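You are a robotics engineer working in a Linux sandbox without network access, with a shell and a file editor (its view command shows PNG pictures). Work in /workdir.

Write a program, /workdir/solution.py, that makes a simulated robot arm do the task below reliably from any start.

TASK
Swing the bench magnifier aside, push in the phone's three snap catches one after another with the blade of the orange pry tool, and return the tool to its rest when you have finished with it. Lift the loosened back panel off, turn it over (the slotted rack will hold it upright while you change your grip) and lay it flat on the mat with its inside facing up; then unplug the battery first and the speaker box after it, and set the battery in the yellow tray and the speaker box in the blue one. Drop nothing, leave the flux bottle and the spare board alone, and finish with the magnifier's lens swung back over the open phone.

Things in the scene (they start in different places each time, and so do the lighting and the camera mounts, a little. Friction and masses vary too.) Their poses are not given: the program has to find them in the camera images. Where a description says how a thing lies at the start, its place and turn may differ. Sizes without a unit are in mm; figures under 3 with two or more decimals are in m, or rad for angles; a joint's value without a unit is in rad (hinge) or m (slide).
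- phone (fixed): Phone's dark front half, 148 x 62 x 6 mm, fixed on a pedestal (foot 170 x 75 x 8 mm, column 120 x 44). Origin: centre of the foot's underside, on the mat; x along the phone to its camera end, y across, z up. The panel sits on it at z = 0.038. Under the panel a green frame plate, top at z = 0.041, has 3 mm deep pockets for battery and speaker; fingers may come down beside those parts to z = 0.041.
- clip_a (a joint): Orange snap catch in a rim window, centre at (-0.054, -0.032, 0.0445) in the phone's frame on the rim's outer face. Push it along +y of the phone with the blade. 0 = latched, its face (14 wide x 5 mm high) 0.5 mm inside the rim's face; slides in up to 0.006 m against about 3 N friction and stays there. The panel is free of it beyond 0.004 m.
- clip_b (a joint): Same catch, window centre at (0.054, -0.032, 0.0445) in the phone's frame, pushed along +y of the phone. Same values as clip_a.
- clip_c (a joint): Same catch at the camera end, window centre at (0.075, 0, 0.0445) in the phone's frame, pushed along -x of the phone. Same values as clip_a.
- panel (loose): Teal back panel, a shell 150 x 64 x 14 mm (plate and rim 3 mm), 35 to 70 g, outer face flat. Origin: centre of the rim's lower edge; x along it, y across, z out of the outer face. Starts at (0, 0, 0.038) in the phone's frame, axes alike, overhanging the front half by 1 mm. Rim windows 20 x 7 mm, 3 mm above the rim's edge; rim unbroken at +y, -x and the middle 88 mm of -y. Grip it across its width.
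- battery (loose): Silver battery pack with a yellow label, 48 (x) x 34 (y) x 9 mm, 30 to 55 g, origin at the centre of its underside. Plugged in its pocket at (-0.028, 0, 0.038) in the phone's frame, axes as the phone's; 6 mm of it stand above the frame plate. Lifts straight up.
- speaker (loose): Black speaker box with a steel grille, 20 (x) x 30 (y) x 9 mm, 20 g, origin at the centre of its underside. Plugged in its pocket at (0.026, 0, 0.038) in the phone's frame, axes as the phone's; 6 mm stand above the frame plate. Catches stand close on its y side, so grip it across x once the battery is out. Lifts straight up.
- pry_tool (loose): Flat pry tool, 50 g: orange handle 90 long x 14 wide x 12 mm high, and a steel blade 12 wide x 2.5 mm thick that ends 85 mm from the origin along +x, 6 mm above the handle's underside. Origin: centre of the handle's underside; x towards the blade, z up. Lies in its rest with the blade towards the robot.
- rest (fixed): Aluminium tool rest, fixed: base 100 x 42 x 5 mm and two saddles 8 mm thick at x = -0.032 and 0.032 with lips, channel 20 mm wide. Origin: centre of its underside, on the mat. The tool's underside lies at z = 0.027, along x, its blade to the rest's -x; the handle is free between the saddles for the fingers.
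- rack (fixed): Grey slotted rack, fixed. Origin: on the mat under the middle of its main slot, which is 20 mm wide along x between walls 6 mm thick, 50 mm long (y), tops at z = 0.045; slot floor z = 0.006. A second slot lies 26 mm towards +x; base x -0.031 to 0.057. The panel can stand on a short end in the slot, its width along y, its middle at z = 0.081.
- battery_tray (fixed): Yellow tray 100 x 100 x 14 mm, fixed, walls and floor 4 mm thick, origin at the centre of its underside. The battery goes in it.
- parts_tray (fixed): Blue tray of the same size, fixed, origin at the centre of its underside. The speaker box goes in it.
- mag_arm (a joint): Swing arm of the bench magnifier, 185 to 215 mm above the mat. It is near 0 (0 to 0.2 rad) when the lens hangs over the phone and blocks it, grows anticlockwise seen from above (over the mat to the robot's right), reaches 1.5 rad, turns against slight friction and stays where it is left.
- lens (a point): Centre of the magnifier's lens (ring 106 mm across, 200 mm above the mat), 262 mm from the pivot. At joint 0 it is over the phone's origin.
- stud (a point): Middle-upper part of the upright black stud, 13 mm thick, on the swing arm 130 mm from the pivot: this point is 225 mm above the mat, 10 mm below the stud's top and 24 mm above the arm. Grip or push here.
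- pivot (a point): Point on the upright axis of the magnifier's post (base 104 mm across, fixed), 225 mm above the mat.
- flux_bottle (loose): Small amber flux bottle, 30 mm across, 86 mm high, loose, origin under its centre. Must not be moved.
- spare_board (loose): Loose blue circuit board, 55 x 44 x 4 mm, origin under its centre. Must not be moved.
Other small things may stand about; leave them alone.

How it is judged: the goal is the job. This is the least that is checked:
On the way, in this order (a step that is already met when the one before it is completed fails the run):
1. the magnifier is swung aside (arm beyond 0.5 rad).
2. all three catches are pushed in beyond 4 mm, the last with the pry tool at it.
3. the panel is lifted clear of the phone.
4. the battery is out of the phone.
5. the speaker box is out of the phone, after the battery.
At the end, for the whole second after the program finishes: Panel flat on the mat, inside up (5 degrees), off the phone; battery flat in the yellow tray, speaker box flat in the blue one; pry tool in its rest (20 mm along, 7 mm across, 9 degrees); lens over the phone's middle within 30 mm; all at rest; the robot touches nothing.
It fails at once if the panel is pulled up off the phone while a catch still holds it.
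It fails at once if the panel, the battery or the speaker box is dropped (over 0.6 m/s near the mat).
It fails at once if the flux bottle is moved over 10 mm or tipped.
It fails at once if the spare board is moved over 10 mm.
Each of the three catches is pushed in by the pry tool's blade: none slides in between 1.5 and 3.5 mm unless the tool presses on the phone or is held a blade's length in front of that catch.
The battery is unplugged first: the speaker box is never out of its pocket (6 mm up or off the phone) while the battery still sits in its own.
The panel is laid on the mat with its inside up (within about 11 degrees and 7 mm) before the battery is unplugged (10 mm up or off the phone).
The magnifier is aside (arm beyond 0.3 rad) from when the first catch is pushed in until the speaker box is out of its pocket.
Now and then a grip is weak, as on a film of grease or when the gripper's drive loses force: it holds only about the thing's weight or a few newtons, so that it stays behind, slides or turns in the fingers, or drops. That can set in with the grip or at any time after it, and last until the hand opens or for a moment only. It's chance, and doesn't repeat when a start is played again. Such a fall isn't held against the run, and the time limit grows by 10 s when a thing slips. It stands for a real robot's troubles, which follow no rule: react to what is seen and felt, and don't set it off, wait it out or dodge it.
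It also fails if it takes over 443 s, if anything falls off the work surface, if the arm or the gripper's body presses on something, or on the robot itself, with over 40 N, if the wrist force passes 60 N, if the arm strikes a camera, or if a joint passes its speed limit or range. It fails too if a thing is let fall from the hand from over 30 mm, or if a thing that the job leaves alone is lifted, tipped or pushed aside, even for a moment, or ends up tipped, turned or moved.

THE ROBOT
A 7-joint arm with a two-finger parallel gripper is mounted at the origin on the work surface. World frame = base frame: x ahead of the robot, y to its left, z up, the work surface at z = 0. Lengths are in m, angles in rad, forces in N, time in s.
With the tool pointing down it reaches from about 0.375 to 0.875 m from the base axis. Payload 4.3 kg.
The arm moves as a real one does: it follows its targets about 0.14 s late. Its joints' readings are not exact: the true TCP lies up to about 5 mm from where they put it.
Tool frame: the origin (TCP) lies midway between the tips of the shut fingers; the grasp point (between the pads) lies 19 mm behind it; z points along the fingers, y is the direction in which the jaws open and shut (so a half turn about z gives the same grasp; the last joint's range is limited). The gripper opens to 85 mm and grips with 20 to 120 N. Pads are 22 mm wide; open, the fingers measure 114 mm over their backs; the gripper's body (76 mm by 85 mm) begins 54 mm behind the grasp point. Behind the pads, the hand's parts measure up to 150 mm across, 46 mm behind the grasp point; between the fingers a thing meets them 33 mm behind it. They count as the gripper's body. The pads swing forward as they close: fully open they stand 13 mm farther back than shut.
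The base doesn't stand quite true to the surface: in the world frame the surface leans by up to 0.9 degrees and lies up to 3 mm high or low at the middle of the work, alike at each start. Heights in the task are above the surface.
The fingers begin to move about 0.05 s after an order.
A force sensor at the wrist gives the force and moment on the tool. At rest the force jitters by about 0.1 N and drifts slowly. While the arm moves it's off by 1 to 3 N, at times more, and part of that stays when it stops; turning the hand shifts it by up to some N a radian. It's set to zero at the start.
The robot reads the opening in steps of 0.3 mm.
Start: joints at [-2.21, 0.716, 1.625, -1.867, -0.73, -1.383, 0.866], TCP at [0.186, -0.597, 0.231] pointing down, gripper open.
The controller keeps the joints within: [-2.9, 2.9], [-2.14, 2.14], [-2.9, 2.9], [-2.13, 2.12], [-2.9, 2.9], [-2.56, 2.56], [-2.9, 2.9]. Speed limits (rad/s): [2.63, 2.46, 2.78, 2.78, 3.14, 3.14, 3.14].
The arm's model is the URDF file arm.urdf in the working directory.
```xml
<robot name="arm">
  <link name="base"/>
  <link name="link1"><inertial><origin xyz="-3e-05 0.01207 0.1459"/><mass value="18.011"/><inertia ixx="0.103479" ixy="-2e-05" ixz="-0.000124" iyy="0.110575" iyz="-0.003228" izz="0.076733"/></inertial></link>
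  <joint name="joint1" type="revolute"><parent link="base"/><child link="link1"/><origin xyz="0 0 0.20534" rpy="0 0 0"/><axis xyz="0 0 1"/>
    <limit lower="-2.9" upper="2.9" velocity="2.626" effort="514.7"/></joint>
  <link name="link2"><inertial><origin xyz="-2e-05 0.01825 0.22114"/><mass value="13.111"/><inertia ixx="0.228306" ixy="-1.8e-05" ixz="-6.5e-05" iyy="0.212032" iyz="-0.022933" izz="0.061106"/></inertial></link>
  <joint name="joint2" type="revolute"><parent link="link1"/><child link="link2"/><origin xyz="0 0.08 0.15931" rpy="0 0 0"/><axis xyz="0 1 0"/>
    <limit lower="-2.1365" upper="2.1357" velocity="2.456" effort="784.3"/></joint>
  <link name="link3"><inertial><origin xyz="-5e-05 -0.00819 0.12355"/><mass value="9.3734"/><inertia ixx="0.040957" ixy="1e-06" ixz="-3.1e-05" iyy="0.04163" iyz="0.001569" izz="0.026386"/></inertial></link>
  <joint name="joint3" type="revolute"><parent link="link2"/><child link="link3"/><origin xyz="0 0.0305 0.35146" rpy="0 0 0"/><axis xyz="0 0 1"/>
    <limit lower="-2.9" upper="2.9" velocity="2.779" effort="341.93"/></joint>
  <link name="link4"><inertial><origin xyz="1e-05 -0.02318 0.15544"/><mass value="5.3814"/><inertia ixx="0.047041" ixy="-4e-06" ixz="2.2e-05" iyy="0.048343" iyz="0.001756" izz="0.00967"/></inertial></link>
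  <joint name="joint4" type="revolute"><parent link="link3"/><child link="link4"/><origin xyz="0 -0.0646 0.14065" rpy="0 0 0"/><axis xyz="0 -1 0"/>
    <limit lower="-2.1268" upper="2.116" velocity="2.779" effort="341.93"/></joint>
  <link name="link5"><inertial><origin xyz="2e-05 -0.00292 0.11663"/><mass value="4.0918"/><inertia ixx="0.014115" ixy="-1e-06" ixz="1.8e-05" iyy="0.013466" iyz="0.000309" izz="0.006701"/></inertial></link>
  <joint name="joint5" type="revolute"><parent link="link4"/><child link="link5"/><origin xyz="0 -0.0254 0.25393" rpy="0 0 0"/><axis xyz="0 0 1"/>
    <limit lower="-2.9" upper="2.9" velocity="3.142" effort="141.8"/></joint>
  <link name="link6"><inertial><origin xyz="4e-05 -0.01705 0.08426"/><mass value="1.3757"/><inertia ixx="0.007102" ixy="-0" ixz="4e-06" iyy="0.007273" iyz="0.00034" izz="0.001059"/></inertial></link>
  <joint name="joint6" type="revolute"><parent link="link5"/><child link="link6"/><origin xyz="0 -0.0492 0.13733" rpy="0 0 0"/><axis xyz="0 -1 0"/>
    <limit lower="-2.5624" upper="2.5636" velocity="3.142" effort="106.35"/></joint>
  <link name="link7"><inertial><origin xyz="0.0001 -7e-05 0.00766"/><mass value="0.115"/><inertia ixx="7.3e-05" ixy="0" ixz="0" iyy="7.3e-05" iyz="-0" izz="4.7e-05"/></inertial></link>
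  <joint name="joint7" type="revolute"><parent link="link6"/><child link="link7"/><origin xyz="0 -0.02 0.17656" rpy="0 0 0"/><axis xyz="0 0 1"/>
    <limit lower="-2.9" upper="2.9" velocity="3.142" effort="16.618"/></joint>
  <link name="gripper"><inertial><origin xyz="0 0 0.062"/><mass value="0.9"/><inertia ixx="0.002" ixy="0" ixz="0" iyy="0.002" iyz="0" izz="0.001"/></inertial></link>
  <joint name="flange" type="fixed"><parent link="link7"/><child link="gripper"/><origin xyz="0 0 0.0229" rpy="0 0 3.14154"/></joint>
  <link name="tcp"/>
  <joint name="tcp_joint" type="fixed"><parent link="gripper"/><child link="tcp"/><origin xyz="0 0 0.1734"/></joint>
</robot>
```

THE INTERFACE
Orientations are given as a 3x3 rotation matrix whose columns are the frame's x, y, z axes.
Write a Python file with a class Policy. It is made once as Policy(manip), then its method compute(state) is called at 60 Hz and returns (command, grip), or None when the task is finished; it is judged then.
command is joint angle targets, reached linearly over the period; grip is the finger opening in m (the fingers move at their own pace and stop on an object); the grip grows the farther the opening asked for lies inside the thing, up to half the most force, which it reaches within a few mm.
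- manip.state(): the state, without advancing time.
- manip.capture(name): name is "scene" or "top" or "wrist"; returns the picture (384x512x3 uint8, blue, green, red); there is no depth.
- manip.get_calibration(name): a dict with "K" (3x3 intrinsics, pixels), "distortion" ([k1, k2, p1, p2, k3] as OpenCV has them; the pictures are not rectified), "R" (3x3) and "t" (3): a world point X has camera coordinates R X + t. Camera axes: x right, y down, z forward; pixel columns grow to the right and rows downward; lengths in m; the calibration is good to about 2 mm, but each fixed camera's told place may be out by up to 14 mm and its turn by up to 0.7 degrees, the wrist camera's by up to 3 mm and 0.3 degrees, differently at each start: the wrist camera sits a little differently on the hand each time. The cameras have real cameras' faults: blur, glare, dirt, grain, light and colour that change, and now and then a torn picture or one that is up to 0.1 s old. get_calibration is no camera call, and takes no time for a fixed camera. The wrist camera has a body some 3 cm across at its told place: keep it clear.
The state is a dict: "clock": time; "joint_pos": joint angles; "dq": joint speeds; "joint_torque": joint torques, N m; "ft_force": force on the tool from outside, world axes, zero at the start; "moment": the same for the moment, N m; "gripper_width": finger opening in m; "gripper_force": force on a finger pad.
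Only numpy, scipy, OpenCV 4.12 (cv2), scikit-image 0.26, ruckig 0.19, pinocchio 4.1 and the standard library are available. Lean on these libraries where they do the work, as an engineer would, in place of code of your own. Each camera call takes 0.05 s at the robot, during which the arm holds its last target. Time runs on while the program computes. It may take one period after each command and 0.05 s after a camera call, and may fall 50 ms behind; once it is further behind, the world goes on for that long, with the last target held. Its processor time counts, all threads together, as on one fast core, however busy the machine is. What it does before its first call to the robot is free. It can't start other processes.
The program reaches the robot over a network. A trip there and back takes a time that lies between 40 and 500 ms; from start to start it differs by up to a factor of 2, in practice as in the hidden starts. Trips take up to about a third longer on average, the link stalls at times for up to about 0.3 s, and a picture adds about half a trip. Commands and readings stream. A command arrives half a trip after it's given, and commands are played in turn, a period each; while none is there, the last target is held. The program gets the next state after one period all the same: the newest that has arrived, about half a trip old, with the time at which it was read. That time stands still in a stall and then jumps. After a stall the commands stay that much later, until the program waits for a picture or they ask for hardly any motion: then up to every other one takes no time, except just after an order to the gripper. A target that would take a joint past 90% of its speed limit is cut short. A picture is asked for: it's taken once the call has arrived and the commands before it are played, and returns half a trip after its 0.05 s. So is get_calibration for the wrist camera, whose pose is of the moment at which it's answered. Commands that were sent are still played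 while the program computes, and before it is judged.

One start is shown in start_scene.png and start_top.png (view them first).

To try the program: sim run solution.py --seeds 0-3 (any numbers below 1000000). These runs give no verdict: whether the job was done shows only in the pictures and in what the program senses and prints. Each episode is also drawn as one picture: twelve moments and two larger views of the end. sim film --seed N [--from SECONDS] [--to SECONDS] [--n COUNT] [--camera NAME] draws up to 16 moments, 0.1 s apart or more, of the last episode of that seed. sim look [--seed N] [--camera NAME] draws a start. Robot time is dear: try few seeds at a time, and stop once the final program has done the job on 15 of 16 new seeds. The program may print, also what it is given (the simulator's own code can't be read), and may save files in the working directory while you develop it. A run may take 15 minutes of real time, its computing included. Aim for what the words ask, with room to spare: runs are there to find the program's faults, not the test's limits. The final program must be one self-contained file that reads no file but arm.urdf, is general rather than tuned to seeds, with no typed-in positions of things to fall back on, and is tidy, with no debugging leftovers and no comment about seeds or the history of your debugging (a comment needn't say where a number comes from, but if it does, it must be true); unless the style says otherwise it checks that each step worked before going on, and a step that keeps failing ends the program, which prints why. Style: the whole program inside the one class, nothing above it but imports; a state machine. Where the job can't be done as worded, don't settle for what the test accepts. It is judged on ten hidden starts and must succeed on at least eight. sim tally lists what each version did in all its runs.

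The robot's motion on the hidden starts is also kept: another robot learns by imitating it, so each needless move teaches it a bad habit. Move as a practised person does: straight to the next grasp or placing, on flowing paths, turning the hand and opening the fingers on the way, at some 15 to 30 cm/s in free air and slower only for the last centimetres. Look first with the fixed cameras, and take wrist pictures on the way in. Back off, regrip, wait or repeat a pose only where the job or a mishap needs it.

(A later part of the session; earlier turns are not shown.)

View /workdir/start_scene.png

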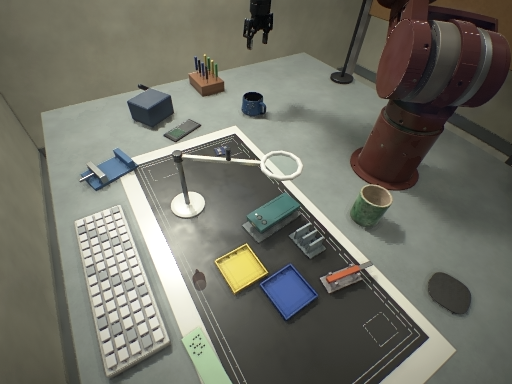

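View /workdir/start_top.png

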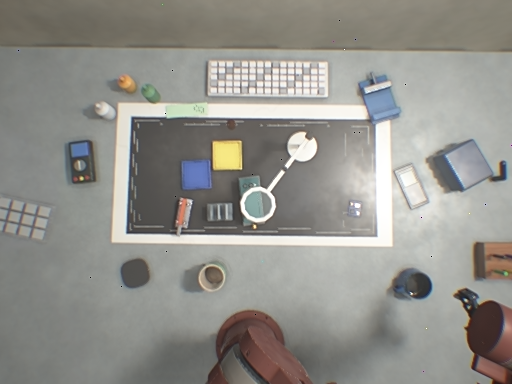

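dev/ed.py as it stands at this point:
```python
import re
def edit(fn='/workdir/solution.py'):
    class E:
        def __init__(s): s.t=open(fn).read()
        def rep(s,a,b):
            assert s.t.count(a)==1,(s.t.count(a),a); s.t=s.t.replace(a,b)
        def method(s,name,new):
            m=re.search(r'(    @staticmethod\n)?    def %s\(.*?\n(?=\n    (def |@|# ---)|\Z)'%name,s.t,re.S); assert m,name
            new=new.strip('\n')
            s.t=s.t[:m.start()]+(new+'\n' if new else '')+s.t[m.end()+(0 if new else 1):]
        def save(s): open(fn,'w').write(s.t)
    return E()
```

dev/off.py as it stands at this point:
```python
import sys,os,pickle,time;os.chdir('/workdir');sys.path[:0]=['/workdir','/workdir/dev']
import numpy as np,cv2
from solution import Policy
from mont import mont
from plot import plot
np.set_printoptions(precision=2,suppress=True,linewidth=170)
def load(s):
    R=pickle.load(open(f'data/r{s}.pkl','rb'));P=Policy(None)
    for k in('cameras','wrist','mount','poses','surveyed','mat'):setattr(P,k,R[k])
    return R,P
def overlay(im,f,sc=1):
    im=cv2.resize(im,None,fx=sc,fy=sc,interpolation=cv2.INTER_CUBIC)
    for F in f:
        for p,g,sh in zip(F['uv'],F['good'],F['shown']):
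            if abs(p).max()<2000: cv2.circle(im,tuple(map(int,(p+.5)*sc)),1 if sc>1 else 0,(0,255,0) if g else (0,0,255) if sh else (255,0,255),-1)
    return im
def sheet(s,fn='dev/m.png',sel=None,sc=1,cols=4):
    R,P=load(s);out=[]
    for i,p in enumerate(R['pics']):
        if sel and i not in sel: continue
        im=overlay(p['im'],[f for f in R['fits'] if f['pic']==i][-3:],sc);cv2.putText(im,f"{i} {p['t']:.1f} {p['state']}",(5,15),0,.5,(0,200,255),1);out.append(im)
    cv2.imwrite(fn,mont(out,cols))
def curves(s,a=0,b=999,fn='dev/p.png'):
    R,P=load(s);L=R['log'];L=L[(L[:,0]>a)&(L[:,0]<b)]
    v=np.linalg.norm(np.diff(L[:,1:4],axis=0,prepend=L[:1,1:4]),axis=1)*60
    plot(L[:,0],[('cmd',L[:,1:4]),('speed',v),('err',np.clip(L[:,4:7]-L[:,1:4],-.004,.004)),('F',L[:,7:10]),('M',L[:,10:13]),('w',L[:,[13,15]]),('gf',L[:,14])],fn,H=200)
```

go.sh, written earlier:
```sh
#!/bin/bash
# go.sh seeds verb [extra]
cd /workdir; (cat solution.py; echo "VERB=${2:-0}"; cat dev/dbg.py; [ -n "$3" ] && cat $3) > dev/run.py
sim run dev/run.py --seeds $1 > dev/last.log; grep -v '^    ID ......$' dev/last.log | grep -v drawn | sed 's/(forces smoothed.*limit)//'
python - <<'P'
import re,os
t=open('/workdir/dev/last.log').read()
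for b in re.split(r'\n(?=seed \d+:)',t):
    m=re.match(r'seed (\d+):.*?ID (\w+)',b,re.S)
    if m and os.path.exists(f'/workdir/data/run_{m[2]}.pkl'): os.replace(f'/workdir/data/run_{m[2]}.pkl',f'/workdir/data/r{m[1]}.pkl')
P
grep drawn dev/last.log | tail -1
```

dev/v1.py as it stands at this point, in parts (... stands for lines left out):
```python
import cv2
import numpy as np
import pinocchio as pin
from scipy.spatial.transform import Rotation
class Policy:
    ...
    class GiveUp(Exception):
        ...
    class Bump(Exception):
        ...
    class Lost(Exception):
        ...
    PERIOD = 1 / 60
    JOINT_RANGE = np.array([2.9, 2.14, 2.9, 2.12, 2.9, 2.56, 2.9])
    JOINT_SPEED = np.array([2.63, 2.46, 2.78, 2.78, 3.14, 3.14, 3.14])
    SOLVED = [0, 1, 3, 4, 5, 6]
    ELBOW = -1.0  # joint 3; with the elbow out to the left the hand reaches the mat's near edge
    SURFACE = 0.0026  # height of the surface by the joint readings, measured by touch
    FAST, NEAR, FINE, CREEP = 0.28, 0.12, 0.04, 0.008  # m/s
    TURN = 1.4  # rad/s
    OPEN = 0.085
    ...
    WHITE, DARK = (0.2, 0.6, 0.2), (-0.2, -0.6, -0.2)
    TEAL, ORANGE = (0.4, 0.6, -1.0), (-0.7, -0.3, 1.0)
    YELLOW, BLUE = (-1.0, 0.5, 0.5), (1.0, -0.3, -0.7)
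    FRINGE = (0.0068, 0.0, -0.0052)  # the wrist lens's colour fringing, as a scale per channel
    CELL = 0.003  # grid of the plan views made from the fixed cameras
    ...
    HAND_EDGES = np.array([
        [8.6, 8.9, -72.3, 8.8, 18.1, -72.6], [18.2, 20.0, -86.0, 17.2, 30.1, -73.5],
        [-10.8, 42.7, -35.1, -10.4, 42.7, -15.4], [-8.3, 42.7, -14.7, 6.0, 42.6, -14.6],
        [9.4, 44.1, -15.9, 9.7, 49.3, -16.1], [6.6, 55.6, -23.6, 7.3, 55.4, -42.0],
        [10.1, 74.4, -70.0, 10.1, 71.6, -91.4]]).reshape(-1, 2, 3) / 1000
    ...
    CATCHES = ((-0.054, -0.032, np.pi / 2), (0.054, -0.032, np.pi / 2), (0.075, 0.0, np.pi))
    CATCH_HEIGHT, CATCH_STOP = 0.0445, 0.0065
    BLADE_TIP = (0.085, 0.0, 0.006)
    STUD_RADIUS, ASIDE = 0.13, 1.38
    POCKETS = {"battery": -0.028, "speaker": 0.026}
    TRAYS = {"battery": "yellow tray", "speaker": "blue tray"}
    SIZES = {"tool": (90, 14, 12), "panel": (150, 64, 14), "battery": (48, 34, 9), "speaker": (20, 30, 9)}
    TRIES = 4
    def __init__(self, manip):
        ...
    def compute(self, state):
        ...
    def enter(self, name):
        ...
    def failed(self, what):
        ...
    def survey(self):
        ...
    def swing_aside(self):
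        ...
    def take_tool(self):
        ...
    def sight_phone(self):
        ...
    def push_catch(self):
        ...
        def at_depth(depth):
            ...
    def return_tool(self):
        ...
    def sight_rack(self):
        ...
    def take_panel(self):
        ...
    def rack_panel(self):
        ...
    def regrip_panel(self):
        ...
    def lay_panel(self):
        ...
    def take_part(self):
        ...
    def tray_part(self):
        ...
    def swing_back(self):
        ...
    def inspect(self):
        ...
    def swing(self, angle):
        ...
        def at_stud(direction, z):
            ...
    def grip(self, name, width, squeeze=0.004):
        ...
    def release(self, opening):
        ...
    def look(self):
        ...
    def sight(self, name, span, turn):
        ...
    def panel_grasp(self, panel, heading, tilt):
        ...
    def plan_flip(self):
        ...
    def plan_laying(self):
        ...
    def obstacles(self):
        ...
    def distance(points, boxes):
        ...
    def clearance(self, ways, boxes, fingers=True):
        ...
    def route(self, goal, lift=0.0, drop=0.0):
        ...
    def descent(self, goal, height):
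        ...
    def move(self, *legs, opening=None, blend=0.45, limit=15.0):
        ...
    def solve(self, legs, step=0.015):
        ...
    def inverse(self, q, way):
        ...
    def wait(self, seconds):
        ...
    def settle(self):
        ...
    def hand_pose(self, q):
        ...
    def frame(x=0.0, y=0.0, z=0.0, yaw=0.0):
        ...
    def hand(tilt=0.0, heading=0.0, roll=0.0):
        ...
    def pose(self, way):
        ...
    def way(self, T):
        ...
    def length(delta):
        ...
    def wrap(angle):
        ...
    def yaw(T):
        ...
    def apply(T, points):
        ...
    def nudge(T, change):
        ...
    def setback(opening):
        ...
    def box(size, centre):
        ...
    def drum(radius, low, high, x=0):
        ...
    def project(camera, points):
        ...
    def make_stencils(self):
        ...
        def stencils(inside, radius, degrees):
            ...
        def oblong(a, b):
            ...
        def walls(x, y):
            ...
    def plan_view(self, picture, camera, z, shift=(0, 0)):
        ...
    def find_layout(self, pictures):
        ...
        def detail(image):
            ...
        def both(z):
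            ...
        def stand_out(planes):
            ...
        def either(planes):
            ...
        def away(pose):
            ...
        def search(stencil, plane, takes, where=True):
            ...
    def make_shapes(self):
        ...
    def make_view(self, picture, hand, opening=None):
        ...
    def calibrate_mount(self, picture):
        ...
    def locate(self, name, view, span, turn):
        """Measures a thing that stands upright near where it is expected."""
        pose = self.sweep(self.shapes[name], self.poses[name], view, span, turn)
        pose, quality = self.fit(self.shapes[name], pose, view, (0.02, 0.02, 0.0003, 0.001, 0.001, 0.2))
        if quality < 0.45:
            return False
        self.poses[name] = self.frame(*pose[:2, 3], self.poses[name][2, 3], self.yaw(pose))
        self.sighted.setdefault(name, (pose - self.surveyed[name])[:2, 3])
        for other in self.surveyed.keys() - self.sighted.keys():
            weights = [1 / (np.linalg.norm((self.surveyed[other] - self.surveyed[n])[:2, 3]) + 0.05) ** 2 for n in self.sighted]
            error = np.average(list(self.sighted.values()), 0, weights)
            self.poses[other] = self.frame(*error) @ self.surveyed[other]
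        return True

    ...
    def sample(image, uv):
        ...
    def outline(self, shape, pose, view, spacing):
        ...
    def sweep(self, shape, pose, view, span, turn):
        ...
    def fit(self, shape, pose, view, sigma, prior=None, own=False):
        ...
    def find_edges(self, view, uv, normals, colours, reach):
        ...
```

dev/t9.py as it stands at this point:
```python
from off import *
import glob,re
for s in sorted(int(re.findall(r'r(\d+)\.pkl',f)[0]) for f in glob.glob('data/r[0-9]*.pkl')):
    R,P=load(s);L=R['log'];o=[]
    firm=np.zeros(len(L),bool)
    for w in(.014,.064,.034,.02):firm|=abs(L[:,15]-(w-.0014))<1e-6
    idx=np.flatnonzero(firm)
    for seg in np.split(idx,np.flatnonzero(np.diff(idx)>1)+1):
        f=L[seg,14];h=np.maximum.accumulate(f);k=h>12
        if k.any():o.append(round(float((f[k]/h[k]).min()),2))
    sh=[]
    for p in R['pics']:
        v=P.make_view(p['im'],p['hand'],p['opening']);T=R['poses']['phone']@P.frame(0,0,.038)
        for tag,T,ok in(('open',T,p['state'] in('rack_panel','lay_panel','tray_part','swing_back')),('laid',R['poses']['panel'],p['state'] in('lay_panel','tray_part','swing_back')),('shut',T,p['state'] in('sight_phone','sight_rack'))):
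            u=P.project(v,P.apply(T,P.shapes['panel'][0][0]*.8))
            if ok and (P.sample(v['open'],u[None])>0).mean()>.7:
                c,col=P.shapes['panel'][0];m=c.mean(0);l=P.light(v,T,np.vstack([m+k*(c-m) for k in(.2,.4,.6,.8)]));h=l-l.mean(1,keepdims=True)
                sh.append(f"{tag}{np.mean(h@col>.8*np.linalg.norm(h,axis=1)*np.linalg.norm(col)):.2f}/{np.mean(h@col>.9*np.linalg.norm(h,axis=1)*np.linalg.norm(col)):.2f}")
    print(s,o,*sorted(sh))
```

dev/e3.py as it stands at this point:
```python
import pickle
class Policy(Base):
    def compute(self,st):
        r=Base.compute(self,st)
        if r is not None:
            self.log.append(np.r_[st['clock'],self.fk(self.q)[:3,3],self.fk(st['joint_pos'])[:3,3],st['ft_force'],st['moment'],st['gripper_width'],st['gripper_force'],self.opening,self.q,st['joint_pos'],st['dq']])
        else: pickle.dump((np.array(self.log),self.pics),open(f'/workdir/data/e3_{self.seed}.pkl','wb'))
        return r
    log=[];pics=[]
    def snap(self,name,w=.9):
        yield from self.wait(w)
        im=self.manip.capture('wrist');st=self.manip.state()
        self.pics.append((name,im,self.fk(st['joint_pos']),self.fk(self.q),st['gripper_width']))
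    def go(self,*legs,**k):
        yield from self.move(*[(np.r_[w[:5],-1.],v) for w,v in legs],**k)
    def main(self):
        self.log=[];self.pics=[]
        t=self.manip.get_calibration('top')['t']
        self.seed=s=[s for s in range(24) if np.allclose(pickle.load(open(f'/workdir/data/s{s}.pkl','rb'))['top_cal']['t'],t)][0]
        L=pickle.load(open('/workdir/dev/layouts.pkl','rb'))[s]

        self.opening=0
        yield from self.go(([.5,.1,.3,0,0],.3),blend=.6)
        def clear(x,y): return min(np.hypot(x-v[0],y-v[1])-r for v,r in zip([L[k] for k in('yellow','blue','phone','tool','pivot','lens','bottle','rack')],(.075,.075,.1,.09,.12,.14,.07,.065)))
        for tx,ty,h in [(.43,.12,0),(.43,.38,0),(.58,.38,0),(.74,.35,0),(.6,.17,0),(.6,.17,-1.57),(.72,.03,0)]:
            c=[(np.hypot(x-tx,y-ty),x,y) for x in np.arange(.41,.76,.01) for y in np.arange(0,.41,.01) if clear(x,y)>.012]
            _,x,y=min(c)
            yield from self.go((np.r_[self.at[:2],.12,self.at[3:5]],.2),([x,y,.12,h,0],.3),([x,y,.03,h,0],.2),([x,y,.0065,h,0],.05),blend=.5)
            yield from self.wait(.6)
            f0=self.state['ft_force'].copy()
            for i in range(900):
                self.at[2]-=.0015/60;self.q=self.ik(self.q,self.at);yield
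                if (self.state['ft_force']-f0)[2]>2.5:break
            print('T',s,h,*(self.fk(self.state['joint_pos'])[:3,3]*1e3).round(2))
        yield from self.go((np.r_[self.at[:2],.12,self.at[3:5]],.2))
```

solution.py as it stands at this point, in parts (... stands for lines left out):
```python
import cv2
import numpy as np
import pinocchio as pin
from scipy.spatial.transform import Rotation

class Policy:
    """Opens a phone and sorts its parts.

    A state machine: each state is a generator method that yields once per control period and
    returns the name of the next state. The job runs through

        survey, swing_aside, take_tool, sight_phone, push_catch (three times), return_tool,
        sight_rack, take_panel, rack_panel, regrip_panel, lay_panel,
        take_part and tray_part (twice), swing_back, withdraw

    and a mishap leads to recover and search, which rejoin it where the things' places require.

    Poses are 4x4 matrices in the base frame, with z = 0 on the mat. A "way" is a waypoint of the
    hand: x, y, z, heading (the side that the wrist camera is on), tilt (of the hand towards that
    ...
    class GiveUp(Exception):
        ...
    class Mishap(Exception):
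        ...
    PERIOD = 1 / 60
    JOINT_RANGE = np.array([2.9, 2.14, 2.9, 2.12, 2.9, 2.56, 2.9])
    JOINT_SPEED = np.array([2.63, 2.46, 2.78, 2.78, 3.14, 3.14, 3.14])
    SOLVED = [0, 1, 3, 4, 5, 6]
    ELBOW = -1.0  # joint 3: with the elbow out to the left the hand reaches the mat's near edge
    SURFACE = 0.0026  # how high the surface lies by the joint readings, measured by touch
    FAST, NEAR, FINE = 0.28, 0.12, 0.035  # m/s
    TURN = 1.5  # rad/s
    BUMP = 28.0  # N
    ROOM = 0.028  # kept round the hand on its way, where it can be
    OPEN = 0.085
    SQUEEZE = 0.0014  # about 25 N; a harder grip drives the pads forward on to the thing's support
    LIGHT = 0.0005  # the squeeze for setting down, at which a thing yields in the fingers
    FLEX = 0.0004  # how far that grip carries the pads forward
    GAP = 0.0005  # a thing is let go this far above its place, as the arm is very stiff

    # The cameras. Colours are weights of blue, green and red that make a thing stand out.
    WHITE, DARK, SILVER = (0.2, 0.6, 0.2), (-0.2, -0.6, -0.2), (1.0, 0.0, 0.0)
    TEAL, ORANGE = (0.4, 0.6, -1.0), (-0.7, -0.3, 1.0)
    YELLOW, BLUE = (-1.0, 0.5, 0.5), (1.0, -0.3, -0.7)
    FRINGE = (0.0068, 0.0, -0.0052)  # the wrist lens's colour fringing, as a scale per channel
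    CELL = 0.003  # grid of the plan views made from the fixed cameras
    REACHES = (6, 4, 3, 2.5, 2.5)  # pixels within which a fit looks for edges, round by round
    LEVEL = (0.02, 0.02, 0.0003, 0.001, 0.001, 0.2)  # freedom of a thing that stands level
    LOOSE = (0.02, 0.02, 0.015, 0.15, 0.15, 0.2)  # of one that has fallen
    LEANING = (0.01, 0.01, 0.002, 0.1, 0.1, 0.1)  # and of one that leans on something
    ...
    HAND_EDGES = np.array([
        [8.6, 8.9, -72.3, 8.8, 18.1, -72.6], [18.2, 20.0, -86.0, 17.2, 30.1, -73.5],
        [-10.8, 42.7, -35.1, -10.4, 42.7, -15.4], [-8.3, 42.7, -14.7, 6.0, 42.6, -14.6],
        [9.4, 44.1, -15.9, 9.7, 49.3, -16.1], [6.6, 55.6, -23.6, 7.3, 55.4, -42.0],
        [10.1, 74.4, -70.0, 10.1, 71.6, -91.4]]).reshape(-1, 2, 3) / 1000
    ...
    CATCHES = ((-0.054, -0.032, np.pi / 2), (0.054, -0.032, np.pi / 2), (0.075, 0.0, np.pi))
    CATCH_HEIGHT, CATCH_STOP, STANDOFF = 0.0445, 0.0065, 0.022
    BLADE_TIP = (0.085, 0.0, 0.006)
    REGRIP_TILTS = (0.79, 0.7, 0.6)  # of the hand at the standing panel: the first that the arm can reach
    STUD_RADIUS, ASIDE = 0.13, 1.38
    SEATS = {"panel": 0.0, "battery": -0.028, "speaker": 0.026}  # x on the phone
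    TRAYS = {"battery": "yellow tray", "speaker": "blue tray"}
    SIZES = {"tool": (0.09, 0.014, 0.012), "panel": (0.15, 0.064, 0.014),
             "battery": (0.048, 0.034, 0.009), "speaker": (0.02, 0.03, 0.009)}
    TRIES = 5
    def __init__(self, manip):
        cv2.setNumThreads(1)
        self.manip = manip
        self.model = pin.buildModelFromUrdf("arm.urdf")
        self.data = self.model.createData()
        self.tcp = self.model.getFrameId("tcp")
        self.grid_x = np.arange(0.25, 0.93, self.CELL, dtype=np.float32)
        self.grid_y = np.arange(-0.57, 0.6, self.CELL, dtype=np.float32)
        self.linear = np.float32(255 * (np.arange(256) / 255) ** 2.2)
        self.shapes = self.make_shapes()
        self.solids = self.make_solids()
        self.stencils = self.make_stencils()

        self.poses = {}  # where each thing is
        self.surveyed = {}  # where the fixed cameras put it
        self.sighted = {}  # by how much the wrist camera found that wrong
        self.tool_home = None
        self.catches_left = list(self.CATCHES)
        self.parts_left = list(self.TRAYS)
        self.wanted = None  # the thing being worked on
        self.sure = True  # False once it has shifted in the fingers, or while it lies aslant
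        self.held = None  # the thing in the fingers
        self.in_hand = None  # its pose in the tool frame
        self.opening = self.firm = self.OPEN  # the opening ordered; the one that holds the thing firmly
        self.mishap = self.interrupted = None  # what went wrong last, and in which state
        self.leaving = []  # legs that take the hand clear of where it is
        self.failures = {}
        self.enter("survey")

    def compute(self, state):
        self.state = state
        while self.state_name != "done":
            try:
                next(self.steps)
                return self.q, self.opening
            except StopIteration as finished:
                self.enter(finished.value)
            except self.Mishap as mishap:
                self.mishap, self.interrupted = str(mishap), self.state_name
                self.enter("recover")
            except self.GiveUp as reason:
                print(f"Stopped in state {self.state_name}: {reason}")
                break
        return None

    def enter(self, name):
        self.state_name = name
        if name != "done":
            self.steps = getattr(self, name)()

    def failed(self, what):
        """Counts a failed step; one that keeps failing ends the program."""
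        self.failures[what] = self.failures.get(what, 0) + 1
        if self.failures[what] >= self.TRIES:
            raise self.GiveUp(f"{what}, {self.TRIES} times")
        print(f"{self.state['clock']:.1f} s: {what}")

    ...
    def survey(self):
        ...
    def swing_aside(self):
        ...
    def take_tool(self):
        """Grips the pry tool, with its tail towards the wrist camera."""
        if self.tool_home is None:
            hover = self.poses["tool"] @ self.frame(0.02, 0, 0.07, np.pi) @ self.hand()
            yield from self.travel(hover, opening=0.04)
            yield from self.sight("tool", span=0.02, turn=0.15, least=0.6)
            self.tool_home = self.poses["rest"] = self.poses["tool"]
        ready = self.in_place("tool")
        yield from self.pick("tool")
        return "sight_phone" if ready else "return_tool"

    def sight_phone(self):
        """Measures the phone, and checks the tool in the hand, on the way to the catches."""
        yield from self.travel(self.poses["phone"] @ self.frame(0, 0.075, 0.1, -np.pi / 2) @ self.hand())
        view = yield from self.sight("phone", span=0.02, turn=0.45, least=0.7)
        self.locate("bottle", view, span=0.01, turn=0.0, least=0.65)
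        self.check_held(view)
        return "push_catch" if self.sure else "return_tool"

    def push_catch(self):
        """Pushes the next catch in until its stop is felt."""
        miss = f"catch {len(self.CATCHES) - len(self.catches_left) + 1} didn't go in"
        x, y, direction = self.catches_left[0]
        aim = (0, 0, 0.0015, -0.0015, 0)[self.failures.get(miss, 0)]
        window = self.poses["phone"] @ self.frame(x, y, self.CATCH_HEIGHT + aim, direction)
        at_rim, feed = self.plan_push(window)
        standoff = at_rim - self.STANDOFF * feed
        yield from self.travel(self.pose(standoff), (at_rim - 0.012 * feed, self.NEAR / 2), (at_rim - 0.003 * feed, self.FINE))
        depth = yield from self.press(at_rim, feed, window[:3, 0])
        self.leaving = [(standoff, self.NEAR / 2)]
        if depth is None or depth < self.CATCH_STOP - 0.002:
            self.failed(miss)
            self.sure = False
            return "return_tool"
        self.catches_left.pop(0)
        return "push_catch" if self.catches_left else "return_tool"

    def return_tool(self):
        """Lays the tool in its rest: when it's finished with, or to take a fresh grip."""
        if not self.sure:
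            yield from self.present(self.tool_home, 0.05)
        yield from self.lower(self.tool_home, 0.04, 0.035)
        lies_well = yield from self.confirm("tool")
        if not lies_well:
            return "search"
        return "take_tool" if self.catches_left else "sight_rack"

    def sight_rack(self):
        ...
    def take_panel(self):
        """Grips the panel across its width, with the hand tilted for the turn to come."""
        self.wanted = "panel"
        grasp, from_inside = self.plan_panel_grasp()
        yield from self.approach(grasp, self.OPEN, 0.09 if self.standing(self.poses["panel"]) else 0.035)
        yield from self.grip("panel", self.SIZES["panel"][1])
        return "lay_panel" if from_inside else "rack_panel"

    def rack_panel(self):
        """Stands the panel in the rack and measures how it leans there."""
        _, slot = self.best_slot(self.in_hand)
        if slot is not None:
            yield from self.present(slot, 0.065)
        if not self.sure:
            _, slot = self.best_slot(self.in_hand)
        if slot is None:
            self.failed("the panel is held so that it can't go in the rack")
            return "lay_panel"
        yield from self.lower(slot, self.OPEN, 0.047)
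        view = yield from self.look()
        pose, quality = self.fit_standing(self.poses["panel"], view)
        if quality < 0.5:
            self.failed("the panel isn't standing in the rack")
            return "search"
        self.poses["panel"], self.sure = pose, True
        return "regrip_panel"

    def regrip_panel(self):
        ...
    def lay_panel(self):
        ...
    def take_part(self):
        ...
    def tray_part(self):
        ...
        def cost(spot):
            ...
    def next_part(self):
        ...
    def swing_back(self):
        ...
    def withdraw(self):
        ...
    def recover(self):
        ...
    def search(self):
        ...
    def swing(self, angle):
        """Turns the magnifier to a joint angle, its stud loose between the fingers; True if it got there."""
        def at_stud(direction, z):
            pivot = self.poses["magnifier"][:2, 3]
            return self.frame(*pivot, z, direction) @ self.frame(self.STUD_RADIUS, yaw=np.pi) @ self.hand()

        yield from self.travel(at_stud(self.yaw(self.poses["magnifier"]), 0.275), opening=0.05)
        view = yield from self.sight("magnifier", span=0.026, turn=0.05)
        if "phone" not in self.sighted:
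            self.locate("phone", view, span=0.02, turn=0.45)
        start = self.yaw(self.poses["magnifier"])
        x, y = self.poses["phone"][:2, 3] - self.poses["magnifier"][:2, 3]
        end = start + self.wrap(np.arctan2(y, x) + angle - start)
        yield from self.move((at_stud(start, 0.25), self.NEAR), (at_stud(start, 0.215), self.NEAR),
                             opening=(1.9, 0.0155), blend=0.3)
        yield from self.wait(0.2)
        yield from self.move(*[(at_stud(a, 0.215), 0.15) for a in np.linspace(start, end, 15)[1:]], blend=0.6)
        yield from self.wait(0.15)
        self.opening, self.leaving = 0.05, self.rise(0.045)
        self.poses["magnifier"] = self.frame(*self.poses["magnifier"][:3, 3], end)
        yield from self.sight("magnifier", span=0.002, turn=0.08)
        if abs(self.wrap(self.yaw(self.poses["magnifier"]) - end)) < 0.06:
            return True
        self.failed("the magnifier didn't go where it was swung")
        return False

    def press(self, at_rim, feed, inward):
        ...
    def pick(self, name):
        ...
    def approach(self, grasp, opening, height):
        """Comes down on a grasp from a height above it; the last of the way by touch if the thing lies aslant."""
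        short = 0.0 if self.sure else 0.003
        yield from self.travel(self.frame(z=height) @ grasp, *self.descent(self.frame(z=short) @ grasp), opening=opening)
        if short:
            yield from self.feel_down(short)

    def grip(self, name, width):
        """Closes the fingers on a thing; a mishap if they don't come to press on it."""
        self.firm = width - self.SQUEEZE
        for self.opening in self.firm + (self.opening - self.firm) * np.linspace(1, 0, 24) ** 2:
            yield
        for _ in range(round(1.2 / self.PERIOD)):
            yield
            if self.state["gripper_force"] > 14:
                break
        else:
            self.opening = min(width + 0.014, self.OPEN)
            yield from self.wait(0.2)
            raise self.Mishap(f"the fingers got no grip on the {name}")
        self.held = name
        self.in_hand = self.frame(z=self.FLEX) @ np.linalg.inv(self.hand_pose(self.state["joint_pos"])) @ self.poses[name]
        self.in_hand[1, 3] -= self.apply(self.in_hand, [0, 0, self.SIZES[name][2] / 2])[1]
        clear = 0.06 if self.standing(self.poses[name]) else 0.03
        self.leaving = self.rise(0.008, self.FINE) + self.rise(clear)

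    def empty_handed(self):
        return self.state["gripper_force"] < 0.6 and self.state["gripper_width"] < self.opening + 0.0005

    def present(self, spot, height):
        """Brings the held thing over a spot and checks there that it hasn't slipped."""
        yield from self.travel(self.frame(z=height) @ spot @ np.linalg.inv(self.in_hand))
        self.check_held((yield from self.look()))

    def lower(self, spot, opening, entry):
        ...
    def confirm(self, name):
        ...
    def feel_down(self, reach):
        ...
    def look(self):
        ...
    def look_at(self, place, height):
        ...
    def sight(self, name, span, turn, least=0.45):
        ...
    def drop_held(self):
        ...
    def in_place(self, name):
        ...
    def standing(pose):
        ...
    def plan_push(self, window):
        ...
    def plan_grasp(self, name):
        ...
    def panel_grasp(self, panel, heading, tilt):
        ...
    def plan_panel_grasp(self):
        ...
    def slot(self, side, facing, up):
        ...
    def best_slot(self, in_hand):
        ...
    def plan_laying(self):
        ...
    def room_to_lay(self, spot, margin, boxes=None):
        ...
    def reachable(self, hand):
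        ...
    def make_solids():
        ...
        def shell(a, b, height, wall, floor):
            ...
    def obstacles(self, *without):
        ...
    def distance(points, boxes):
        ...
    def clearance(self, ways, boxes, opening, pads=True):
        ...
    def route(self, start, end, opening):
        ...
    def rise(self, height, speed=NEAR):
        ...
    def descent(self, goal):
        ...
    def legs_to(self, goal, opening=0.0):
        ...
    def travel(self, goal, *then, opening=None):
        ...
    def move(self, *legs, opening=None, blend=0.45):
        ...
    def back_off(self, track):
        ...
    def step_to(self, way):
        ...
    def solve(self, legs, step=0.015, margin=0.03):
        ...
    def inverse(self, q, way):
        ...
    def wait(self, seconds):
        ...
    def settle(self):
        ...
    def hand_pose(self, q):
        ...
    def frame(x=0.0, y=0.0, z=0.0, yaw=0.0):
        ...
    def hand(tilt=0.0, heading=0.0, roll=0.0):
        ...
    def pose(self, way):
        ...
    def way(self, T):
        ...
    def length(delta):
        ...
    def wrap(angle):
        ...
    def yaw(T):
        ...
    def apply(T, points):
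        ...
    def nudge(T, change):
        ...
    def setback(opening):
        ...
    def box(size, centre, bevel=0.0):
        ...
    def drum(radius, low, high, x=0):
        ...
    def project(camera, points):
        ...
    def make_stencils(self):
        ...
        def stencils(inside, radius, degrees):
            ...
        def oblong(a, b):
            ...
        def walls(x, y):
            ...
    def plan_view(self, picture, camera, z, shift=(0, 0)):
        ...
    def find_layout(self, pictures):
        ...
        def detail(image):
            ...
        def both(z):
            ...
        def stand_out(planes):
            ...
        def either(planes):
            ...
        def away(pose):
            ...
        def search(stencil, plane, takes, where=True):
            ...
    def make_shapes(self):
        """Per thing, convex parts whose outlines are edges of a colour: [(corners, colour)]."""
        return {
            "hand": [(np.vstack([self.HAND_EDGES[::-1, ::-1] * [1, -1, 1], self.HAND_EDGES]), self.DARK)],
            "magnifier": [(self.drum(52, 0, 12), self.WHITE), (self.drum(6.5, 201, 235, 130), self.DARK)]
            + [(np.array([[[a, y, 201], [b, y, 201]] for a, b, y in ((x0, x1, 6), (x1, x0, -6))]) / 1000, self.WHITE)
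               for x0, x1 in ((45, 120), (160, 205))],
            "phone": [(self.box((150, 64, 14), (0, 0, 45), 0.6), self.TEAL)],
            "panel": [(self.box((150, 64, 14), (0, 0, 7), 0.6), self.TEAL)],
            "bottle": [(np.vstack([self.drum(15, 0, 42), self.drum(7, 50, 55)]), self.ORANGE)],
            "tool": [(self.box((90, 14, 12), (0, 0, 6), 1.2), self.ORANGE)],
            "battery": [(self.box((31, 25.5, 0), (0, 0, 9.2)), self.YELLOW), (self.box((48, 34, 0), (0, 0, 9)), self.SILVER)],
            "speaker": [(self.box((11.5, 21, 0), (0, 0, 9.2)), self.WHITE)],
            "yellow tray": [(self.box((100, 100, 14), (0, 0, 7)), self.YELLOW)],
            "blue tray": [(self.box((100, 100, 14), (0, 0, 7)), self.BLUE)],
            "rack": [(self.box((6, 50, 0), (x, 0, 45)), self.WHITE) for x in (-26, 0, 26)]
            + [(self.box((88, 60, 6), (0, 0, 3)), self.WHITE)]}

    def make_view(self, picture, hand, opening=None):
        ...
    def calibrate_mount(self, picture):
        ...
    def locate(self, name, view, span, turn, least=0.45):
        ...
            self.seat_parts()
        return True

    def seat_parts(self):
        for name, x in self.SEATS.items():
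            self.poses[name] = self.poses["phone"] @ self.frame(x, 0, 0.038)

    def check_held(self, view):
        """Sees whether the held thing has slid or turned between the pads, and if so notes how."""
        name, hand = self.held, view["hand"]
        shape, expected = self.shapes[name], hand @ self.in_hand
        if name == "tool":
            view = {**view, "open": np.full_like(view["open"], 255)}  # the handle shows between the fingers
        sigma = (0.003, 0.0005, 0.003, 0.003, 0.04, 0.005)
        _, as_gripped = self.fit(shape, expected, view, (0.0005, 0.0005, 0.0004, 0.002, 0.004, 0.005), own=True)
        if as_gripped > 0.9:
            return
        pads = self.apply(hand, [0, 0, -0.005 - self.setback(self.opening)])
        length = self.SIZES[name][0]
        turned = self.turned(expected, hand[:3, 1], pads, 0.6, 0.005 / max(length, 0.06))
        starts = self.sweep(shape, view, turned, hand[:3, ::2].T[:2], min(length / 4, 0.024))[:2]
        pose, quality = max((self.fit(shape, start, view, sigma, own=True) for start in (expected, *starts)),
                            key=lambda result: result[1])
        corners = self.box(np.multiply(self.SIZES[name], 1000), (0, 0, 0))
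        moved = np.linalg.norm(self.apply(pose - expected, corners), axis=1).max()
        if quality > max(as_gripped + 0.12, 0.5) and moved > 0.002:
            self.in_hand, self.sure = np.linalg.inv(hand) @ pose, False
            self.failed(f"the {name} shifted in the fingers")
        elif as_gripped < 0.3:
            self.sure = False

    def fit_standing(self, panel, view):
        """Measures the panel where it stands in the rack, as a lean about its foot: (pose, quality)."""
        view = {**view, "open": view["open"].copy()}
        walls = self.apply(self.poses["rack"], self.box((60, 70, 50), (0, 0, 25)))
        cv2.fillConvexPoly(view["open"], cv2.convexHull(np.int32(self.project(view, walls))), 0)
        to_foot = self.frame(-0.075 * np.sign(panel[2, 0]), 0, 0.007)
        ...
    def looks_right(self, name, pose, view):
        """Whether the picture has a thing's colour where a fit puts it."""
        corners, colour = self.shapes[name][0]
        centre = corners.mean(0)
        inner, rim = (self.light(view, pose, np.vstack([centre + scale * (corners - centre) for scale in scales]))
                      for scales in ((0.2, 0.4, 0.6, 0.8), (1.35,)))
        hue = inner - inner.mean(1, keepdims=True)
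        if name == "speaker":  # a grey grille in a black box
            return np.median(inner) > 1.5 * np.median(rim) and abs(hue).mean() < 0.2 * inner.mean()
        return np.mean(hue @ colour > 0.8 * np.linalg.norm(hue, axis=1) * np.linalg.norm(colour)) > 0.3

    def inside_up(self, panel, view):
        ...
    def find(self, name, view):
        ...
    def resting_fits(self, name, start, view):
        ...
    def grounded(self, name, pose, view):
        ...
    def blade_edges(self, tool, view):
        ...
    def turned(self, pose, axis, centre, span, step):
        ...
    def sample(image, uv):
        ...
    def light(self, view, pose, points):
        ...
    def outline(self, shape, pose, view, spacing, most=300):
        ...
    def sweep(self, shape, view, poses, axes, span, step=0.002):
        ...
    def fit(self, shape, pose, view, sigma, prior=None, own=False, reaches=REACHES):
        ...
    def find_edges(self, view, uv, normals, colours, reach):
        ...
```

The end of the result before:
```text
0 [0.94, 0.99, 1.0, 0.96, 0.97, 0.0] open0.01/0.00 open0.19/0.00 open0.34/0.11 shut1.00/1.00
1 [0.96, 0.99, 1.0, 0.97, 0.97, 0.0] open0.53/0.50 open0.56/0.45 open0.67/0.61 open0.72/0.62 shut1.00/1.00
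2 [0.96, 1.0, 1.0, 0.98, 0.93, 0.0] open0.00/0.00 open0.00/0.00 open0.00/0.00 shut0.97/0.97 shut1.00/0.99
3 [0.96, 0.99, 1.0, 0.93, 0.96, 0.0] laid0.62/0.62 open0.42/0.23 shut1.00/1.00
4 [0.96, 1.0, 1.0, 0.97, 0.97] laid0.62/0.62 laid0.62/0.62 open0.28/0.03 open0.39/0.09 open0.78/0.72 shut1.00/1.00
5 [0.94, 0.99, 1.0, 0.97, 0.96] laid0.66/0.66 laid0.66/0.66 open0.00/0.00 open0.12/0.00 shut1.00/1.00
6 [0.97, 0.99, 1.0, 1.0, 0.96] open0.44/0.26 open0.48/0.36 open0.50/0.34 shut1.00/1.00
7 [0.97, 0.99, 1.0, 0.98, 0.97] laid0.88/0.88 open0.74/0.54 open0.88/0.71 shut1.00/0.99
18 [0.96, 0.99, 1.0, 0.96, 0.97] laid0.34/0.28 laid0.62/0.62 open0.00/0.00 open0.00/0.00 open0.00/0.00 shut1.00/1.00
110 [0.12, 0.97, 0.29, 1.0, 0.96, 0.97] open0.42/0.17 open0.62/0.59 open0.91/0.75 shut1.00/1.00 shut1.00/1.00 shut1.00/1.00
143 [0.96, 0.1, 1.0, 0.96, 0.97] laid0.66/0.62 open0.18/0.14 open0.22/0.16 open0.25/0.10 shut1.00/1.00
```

```bash
cd /workdir/dev && python - <<'E'
from ed import edit
e=edit()
e.rep('SQUEEZE = 0.0014  # about 25 N;','SQUEEZE = 0.0012  # about 22 N;')
e.rep('LIGHT = 0.0005','LIGHT = 0.0001')
e.rep('''        self.state = state
        while self.state_name''','''        self.state = state
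        self.watch_grip()
        while self.state_name''')
e.rep('''    def failed(self, what):''','''    def watch_grip(self):
        """Notes a firm grip that slackens, as the thing may then have moved in the fingers."""
        if self.held and self.opening == self.firm:
            self.grip_force = max(self.grip_force, self.state["gripper_force"])
            if self.sure and self.state["gripper_force"] < 0.87 * self.grip_force:
                self.sure = False
                print(f"{self.state['clock']:.1f} s: the grip on the {self.held} slackened")

    def failed(self, what):''')
e.rep('''        self.mishap = self.interrupted''','''        self.grip_force = 0.0  # the most that this grip has had
        self.mishap = self.interrupted''')
e.rep("False once it has shifted in the fingers, or while it lies aslant","False once it may have shifted in the fingers, or while it lies aslant")
e.method('grip','''
    def grip(self, name, width):
        """Closes the fingers on a thing until they press on it firmly."""
        wide, self.firm = self.opening, width - self.SQUEEZE
        while True:
            for self.opening in self.firm + (wide - self.firm) * np.linspace(1, 0, 24) ** 2:
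                yield
            for _ in range(round(1.2 / self.PERIOD)):
                if self.state["gripper_force"] < 12:
                    yield
            if self.state["gripper_force"] >= 12:
                break
            missed, self.opening = self.empty_handed(), wide
            yield from self.wait(0.3)
            if missed:
                raise self.Mishap(f"the fingers missed the {name}")
            self.failed(f"the grip on the {name} is too weak")
        self.held, self.grip_force = name, 0.0
        self.in_hand = self.frame(z=self.FLEX) @ np.linalg.inv(self.hand_pose(self.state["joint_pos"])) @ self.poses[name]
        self.in_hand[1, 3] -= self.apply(self.in_hand, [0, 0, self.SIZES[name][2] / 2])[1]
        clear = 0.06 if self.standing(self.poses[name]) else 0.03
        self.leaving = self.rise(0.008, self.FINE) + self.rise(clear)
''')
e.rep('''        depth = yield from self.press(at_rim, feed, window[:3, 0])
        self.leaving = [(standoff, self.NEAR / 2)]
''','''        self.leaving = [(standoff, self.NEAR / 2)]
        if not self.sure:
            return "return_tool"
        depth = yield from self.press(at_rim, feed, window[:3, 0])
''')
e.rep('return "push_catch" if self.catches_left else "return_tool"','return "push_catch" if self.catches_left and self.sure else "return_tool"')
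e.rep('''        yield from self.wait(0.2)
        self.poses[self.held], self.held = spot, None''','''        yield from self.wait(0.2)
        if not self.sure and self.held not in self.TRAYS:
            self.check_held((yield from self.look()))
            if (self.pose(self.at) @ self.in_hand - spot)[2, 3] > 0.015:
                raise self.Mishap(f"the {self.held} didn't come down on its place")
        self.poses[self.held], self.held = spot, None''')
e.method('check_held','''
    def check_held(self, view):
        """Sees whether the held tool or panel has slid or turned between the pads, and if so notes how."""
        name, hand = self.held, view["hand"]
        shape, expected = self.shapes[name], hand @ self.in_hand
        if name == "tool":
            view = {**view, "open": np.full_like(view["open"], 255)}  # the handle shows between the fingers
        sigma = (0.003, 0.0005, 0.003, 0.003, 0.04, 0.005)
        _, as_gripped = self.fit(shape, expected, view, (0.0005, 0.0005, 0.0004, 0.002, 0.004, 0.005), own=True)
        pose, quality = self.fit(shape, self.fit(shape, expected, view, sigma, own=True)[0], view, sigma, expected, own=True)
        if quality < 0.8:
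            pads = self.apply(hand, [0, 0, -0.005 - self.setback(self.opening)])
            turned = self.turned(expected, hand[:3, 1], pads, 0.9, 0.04)
            for start in self.sweep(shape, view, turned, expected[:3, ::2].T[:2], 0.024)[:2]:
                other, merit = self.fit(shape, start, view, sigma, own=True)
                if merit > quality + 0.15:
                    pose, quality = other, merit
        ends = [[x, 0, 0.006] for x in (-0.08, 0.08)]
        moved = np.linalg.norm(self.apply(pose - expected, ends), axis=1).max()
        if quality > max(as_gripped + 0.03, 0.45) and moved > (0.0045 if name == "tool" else 0.0025) * (1 if self.sure else 0.6):
            self.in_hand, self.sure = np.linalg.inv(hand) @ pose, False
            print(f"{self.state['clock']:.1f} s: the {name} has shifted {1000 * moved:.0f} mm in the fingers")
        elif quality < 0.3:
            self.sure = False
''')
e.rep('''"panel": [(self.box((150, 64, 14), (0, 0, 7), 0.6), self.TEAL)],''','''"panel": [(self.box((150, 64, 14), (0, 0, 7), 0.6), self.DIM_TEAL)],''')
e.rep('''    TEAL, ORANGE = (0.4, 0.6, -1.0), (-0.7, -0.3, 1.0)''','''    TEAL, DIM_TEAL, ORANGE = (0.4, 0.6, -1.0), (0.35, 0.45, -1.05), (-0.7, -0.3, 1.0)''')
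e.rep('''        return np.mean(hue @ colour''','''        if name == "panel" and (abs(np.linalg.inv(pose) @ self.poses["battery"])[:2, 3] < (0.06, 0.02)).all():
            if self.looks_right("battery", self.poses["battery"], view):
                return False  # the open phone has the panel's outline, and nearly its colour
        return np.mean(hue @ colour''')
e.rep('self.sight("tool", span=0.02, turn=0.15, least=0.6)','self.sight("tool", span=0.02, turn=0.15, least=0.5)')
e.rep('''        if quality < 0.5:
            self.failed("the panel isn't standing''','''        if quality < 0.45:
            self.failed("the panel isn't standing''')
e.rep('''        ready = self.in_place("tool")
''','''        ready = self.in_place("tool") and self.sure
''')
e.rep('''        yield from self.pick("tool")
''','''        self.failed_or_count = None
        yield from self.pick("tool")
''')
e.rep('''        self.failed_or_count = None
''','')
e.rep('''        return "take_tool" if self.catches_left else "sight_rack"
''','''        if not self.catches_left:
            return "sight_rack"
        self.failed("the tool needs a fresh grip")
        return "take_tool"
''')
e.save()
E
cat > t10.py <<'E'
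from off import *
import glob,re
for s in sorted(int(re.findall(r'r(\d+)\.pkl',f)[0]) for f in glob.glob('data/r[0-9]*.pkl')):
    R,P=load(s);o=[]
    for i,p in enumerate(R['pics']):
        v=P.make_view(p['im'],p['hand'],p['opening']);P.poses=dict(p['poses'])
        if p['held']:
            P.held,P.in_hand,P.sure,P.opening,P.state=p['held'],p['in_hand'],True,p['opening'],{'clock':s+i/10};t=time.time();P.check_held(v);o.append(round(time.time()-t,2))
        elif p['state']=='rack_panel':
            T,q=P.fit_standing(p['poses']['panel'],v);o.append(('stand',round(float(q),2),np.degrees(T[2,2]).round(1).item()))
        elif p['state']=='lay_panel':
            T,q=P.fit(P.shapes['panel'],p['poses']['panel'],v,P.LEVEL);o.append(('laid',round(float(q),2),bool(P.looks_right('panel',T,v))))
    print(s,o)
E
python t10.py; python -c "
from off import *
for s in (110,143):
  R,P=load(s);L=R['log'];k=np.flatnonzero((abs(L[:,15]-.0626)<1e-6)&(L[:,14]<22)&(np.roll(L[:,14],25)>22));print(s,L[k][:,[0,14]].T,[(round(t,1),n) for t,n in R['marks'] if 'panel' in n])"
```

```text
0 [0.02, 0.21, ('stand', 0.94, -0.4), ('laid', 0.67, True)]
1 [0.02, 0.02, ('stand', 1.0, -0.5), ('laid', 0.94, True)]
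2 [0.02, 0.02, ('stand', 0.99, -0.7), ('laid', 0.91, True)]
3 [0.02, 0.21, ('stand', 0.92, -0.8), ('laid', 0.85, True)]
4 [0.02, 0.02, ('stand', 0.98, -0.7), ('laid', 0.98, True)]
5 [0.02, 0.02, ('stand', 0.97, -0.6), ('laid', 0.89, True)]
6 [0.02, 0.22, ('stand', 0.91, -0.7), ('laid', 0.8, True)]
7 [0.02, 0.22, ('stand', 0.53, -0.7), ('laid', 0.31, True)]
18 [0.02, 0.02, ('stand', 1.0, -0.6), ('laid', 0.78, True)]
110.4 s: the tool has shifted 8 mm in the fingers
110.5 s: the tool has shifted 9 mm in the fingers
110 [0.02, 0.02, 0.02, 0.21, ('stand', 0.81, -0.6), ('laid', 0.71, True)]
143 [0.02, 0.2, ('stand', 0.71, -0.4), ('laid', 0.57, True)]
110 [[56.68 56.7  56.72 56.73 56.75 56.77 56.78 56.8  56.83 56.83 56.85 56.87 56.88 56.89 56.91 56.94]
 [ 9.6   9.6   9.35  9.04  9.03  8.98  8.92  8.92  8.9   8.9   8.89  8.89  8.89  8.89  8.88  8.86]] [(53.9, 'take_panel'), (56.2, 'rack_panel'), (62.2, 'regrip_panel'), (64.9, 'lay_panel')]
143 [[42.87 42.88 42.89 42.91 42.93]
 [ 8.6   8.43  5.38  3.17  2.93]] [(38.3, 'take_panel'), (40.7, 'rack_panel'), (46.5, 'regrip_panel'), (49.1, 'lay_panel')]
```

```bash
cd /workdir/dev && python - <<'E'
from ed import edit
e=edit()
e.rep('''        short = 0.0 if self.sure else 0.003
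''','''        if self.sure and self.length(self.way(grasp) - self.at) < 0.012 and self.opening >= opening:
            return (yield from self.move((grasp, self.FINE)))  # the fingers are round it already
        short = 0.0 if self.sure else 0.003
''')
e.save()
E
cat > mkinj.py <<'E'
import sys,pickle,hashlib,numpy as np
plans=eval(sys.argv[1]);D={}
for s,p in plans.items():
    D[hashlib.md5(np.array(pickle.load(open(f'/workdir/data/s{s}.pkl','rb'))['top_cal']['t']).tobytes()).hexdigest()[:6]]=p
open('/workdir/dev/inj.py','w').write(f'''
PLANS={D!r}
_Q=Policy
class Policy(_Q):
    plan=None;until=-1;tick=0
    def tamper(s,r):
        s.tick+=1
        if s.plan is None: s.plan=list(PLANS[hashlib.md5(np.array(s.cameras['top']['t']).tobytes()).hexdigest()[:6]])
        if getattr(s,'sn',None)!=s.state_name: s.sn=s.state_name;s.t0=s.tick
        if s.plan and s.held==s.plan[0][0] and s.state_name==s.plan[0][1] and (s.tick-s.t0)/60>=s.plan[0][2]:
            _,_,_,dur,s.extra=s.plan[0];s.until=s.tick+dur*60;print('INJECT',s.plan.pop(0),round(s.state['clock'],1),(s.at[:3]*1e3).round())
        if s.tick<s.until: return r[0],max(r[1],s.firm+s.extra)
        return r
''')
E
python mkinj.py "{8:[('tool','sight_phone',1.1,.25,.003),('panel','rack_panel',.55,.25,.003),('battery','tray_part',1.2,.2,.003),('speaker','tray_part',.45,.2,.003)],
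9:[('tool','sight_phone',.45,.25,.003),('panel','rack_panel',1.6,.3,.003),('battery','tray_part',.55,.2,.003),('speaker','tray_part',1.3,.2,.003)],
10:[('tool','return_tool',1.4,.25,.003),('panel','lay_panel',1.5,.3,.003),('battery','tray_part',.9,.2,.003),('speaker','tray_part',.9,.2,.003)],
12:[('tool','push_catch',.7,.25,.003),('panel','lay_panel',.5,.3,.003),('battery','tray_part',1.6,.2,.003),('speaker','tray_part',1.6,.2,.003)]}"; ./go.sh 8,9,10,12 0 dev/inj.py
```

```text
seed 8: ran (45.16 s, 6.98 s of it while the program computed)
  peaks : {'wrist_N': 12.16, 'joint_speed': 0.58}
  printed:
    INJECT ('tool', 'sight_phone', 1.1, 0.25, 0.003) 17.1 [459.  89. 115.]
    17.5 s: the grip on the tool slackened
    17.8 s: the tool slipped out of the fingers
    Stopped in state search: the tool can't be found
    ID 4f2e40 END search
seed 9: ran (160.72 s, 8.21 s of it while the program computed)
  peaks : {'wrist_N': 32.39, 'joint_speed': 0.6}
  printed:
    INJECT ('tool', 'sight_phone', 0.45, 0.25, 0.003) 16.9 [530. 225.  38.]
    17.4 s: the grip on the tool slackened
    17.7 s: the tool slipped out of the fingers
    26.6 s: the tool has shifted 6 mm in the fingers
    32.2 s: the tool needs a fresh grip
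    36.8 s: the tool has shifted 5 mm in the fingers
    42.4 s: the tool needs a fresh grip
    INJECT ('panel', 'rack_panel', 1.6, 0.3, 0.003) 72.5 [483. 200. 138.]
    72.9 s: the grip on the panel slackened
    73.3 s: the panel slipped out of the fingers
    94.2 s: the panel has shifted 2 mm in the fingers
    INJECT ('battery', 'tray_part', 0.55, 0.2, 0.003) 108.0 [513. -49.  63.]
    108.5 s: the grip on the battery slackened
    108.7 s: the battery slipped out of the fingers
    INJECT ('speaker', 'tray_part', 1.3, 0.2, 0.003) 123.0 [654. 125.  58.]
    123.7 s: the speaker slipped out of the fingers
    124.0 s: the grip on the speaker slackened
    124.5 s: the speaker slipped out of the fingers
    129.6 s: the hand bumped into something in state take_part
    135.6 s: the fingers missed the speaker
    141.5 s: the fingers missed the speaker
    147.3 s: the fingers missed the speaker
    153.1 s: the fingers missed the speaker
    Stopped in state recover: the fingers missed the speaker, 5 times
    ID 14c2c1 END recover
seed 10: stopped at 39.41 s: the force at the wrist passed 60 N (39.41 s, 1.59 s of it while the program computed)
  peaks : {'wrist_N': 60.03, 'joint_speed': 0.57}
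  printed:
    INJECT ('tool', 'return_tool', 1.4, 0.25, 0.003) 32.6 [598.  22.  73.]
    33.4 s: the tool slipped out of the fingers
    33.7 s: the grip on the tool slackened
    34.1 s: the tool slipped out of the fingers
seed 12: stopped at 23.84 s: the force at the wrist passed 60 N (23.84 s, 1.63 s of it while the program computed)
  peaks : {'wrist_N': 62.47, 'joint_speed': 0.57}
  printed:
    INJECT ('tool', 'push_catch', 0.7, 0.25, 0.003) 18.2 [448. -54.  86.]
    18.6 s: the grip on the tool slackened
    18.8 s: the tool slipped out of the fingers
4 run
seed 12 drawn, picture: /workdir/pics/film_102_12.png
```

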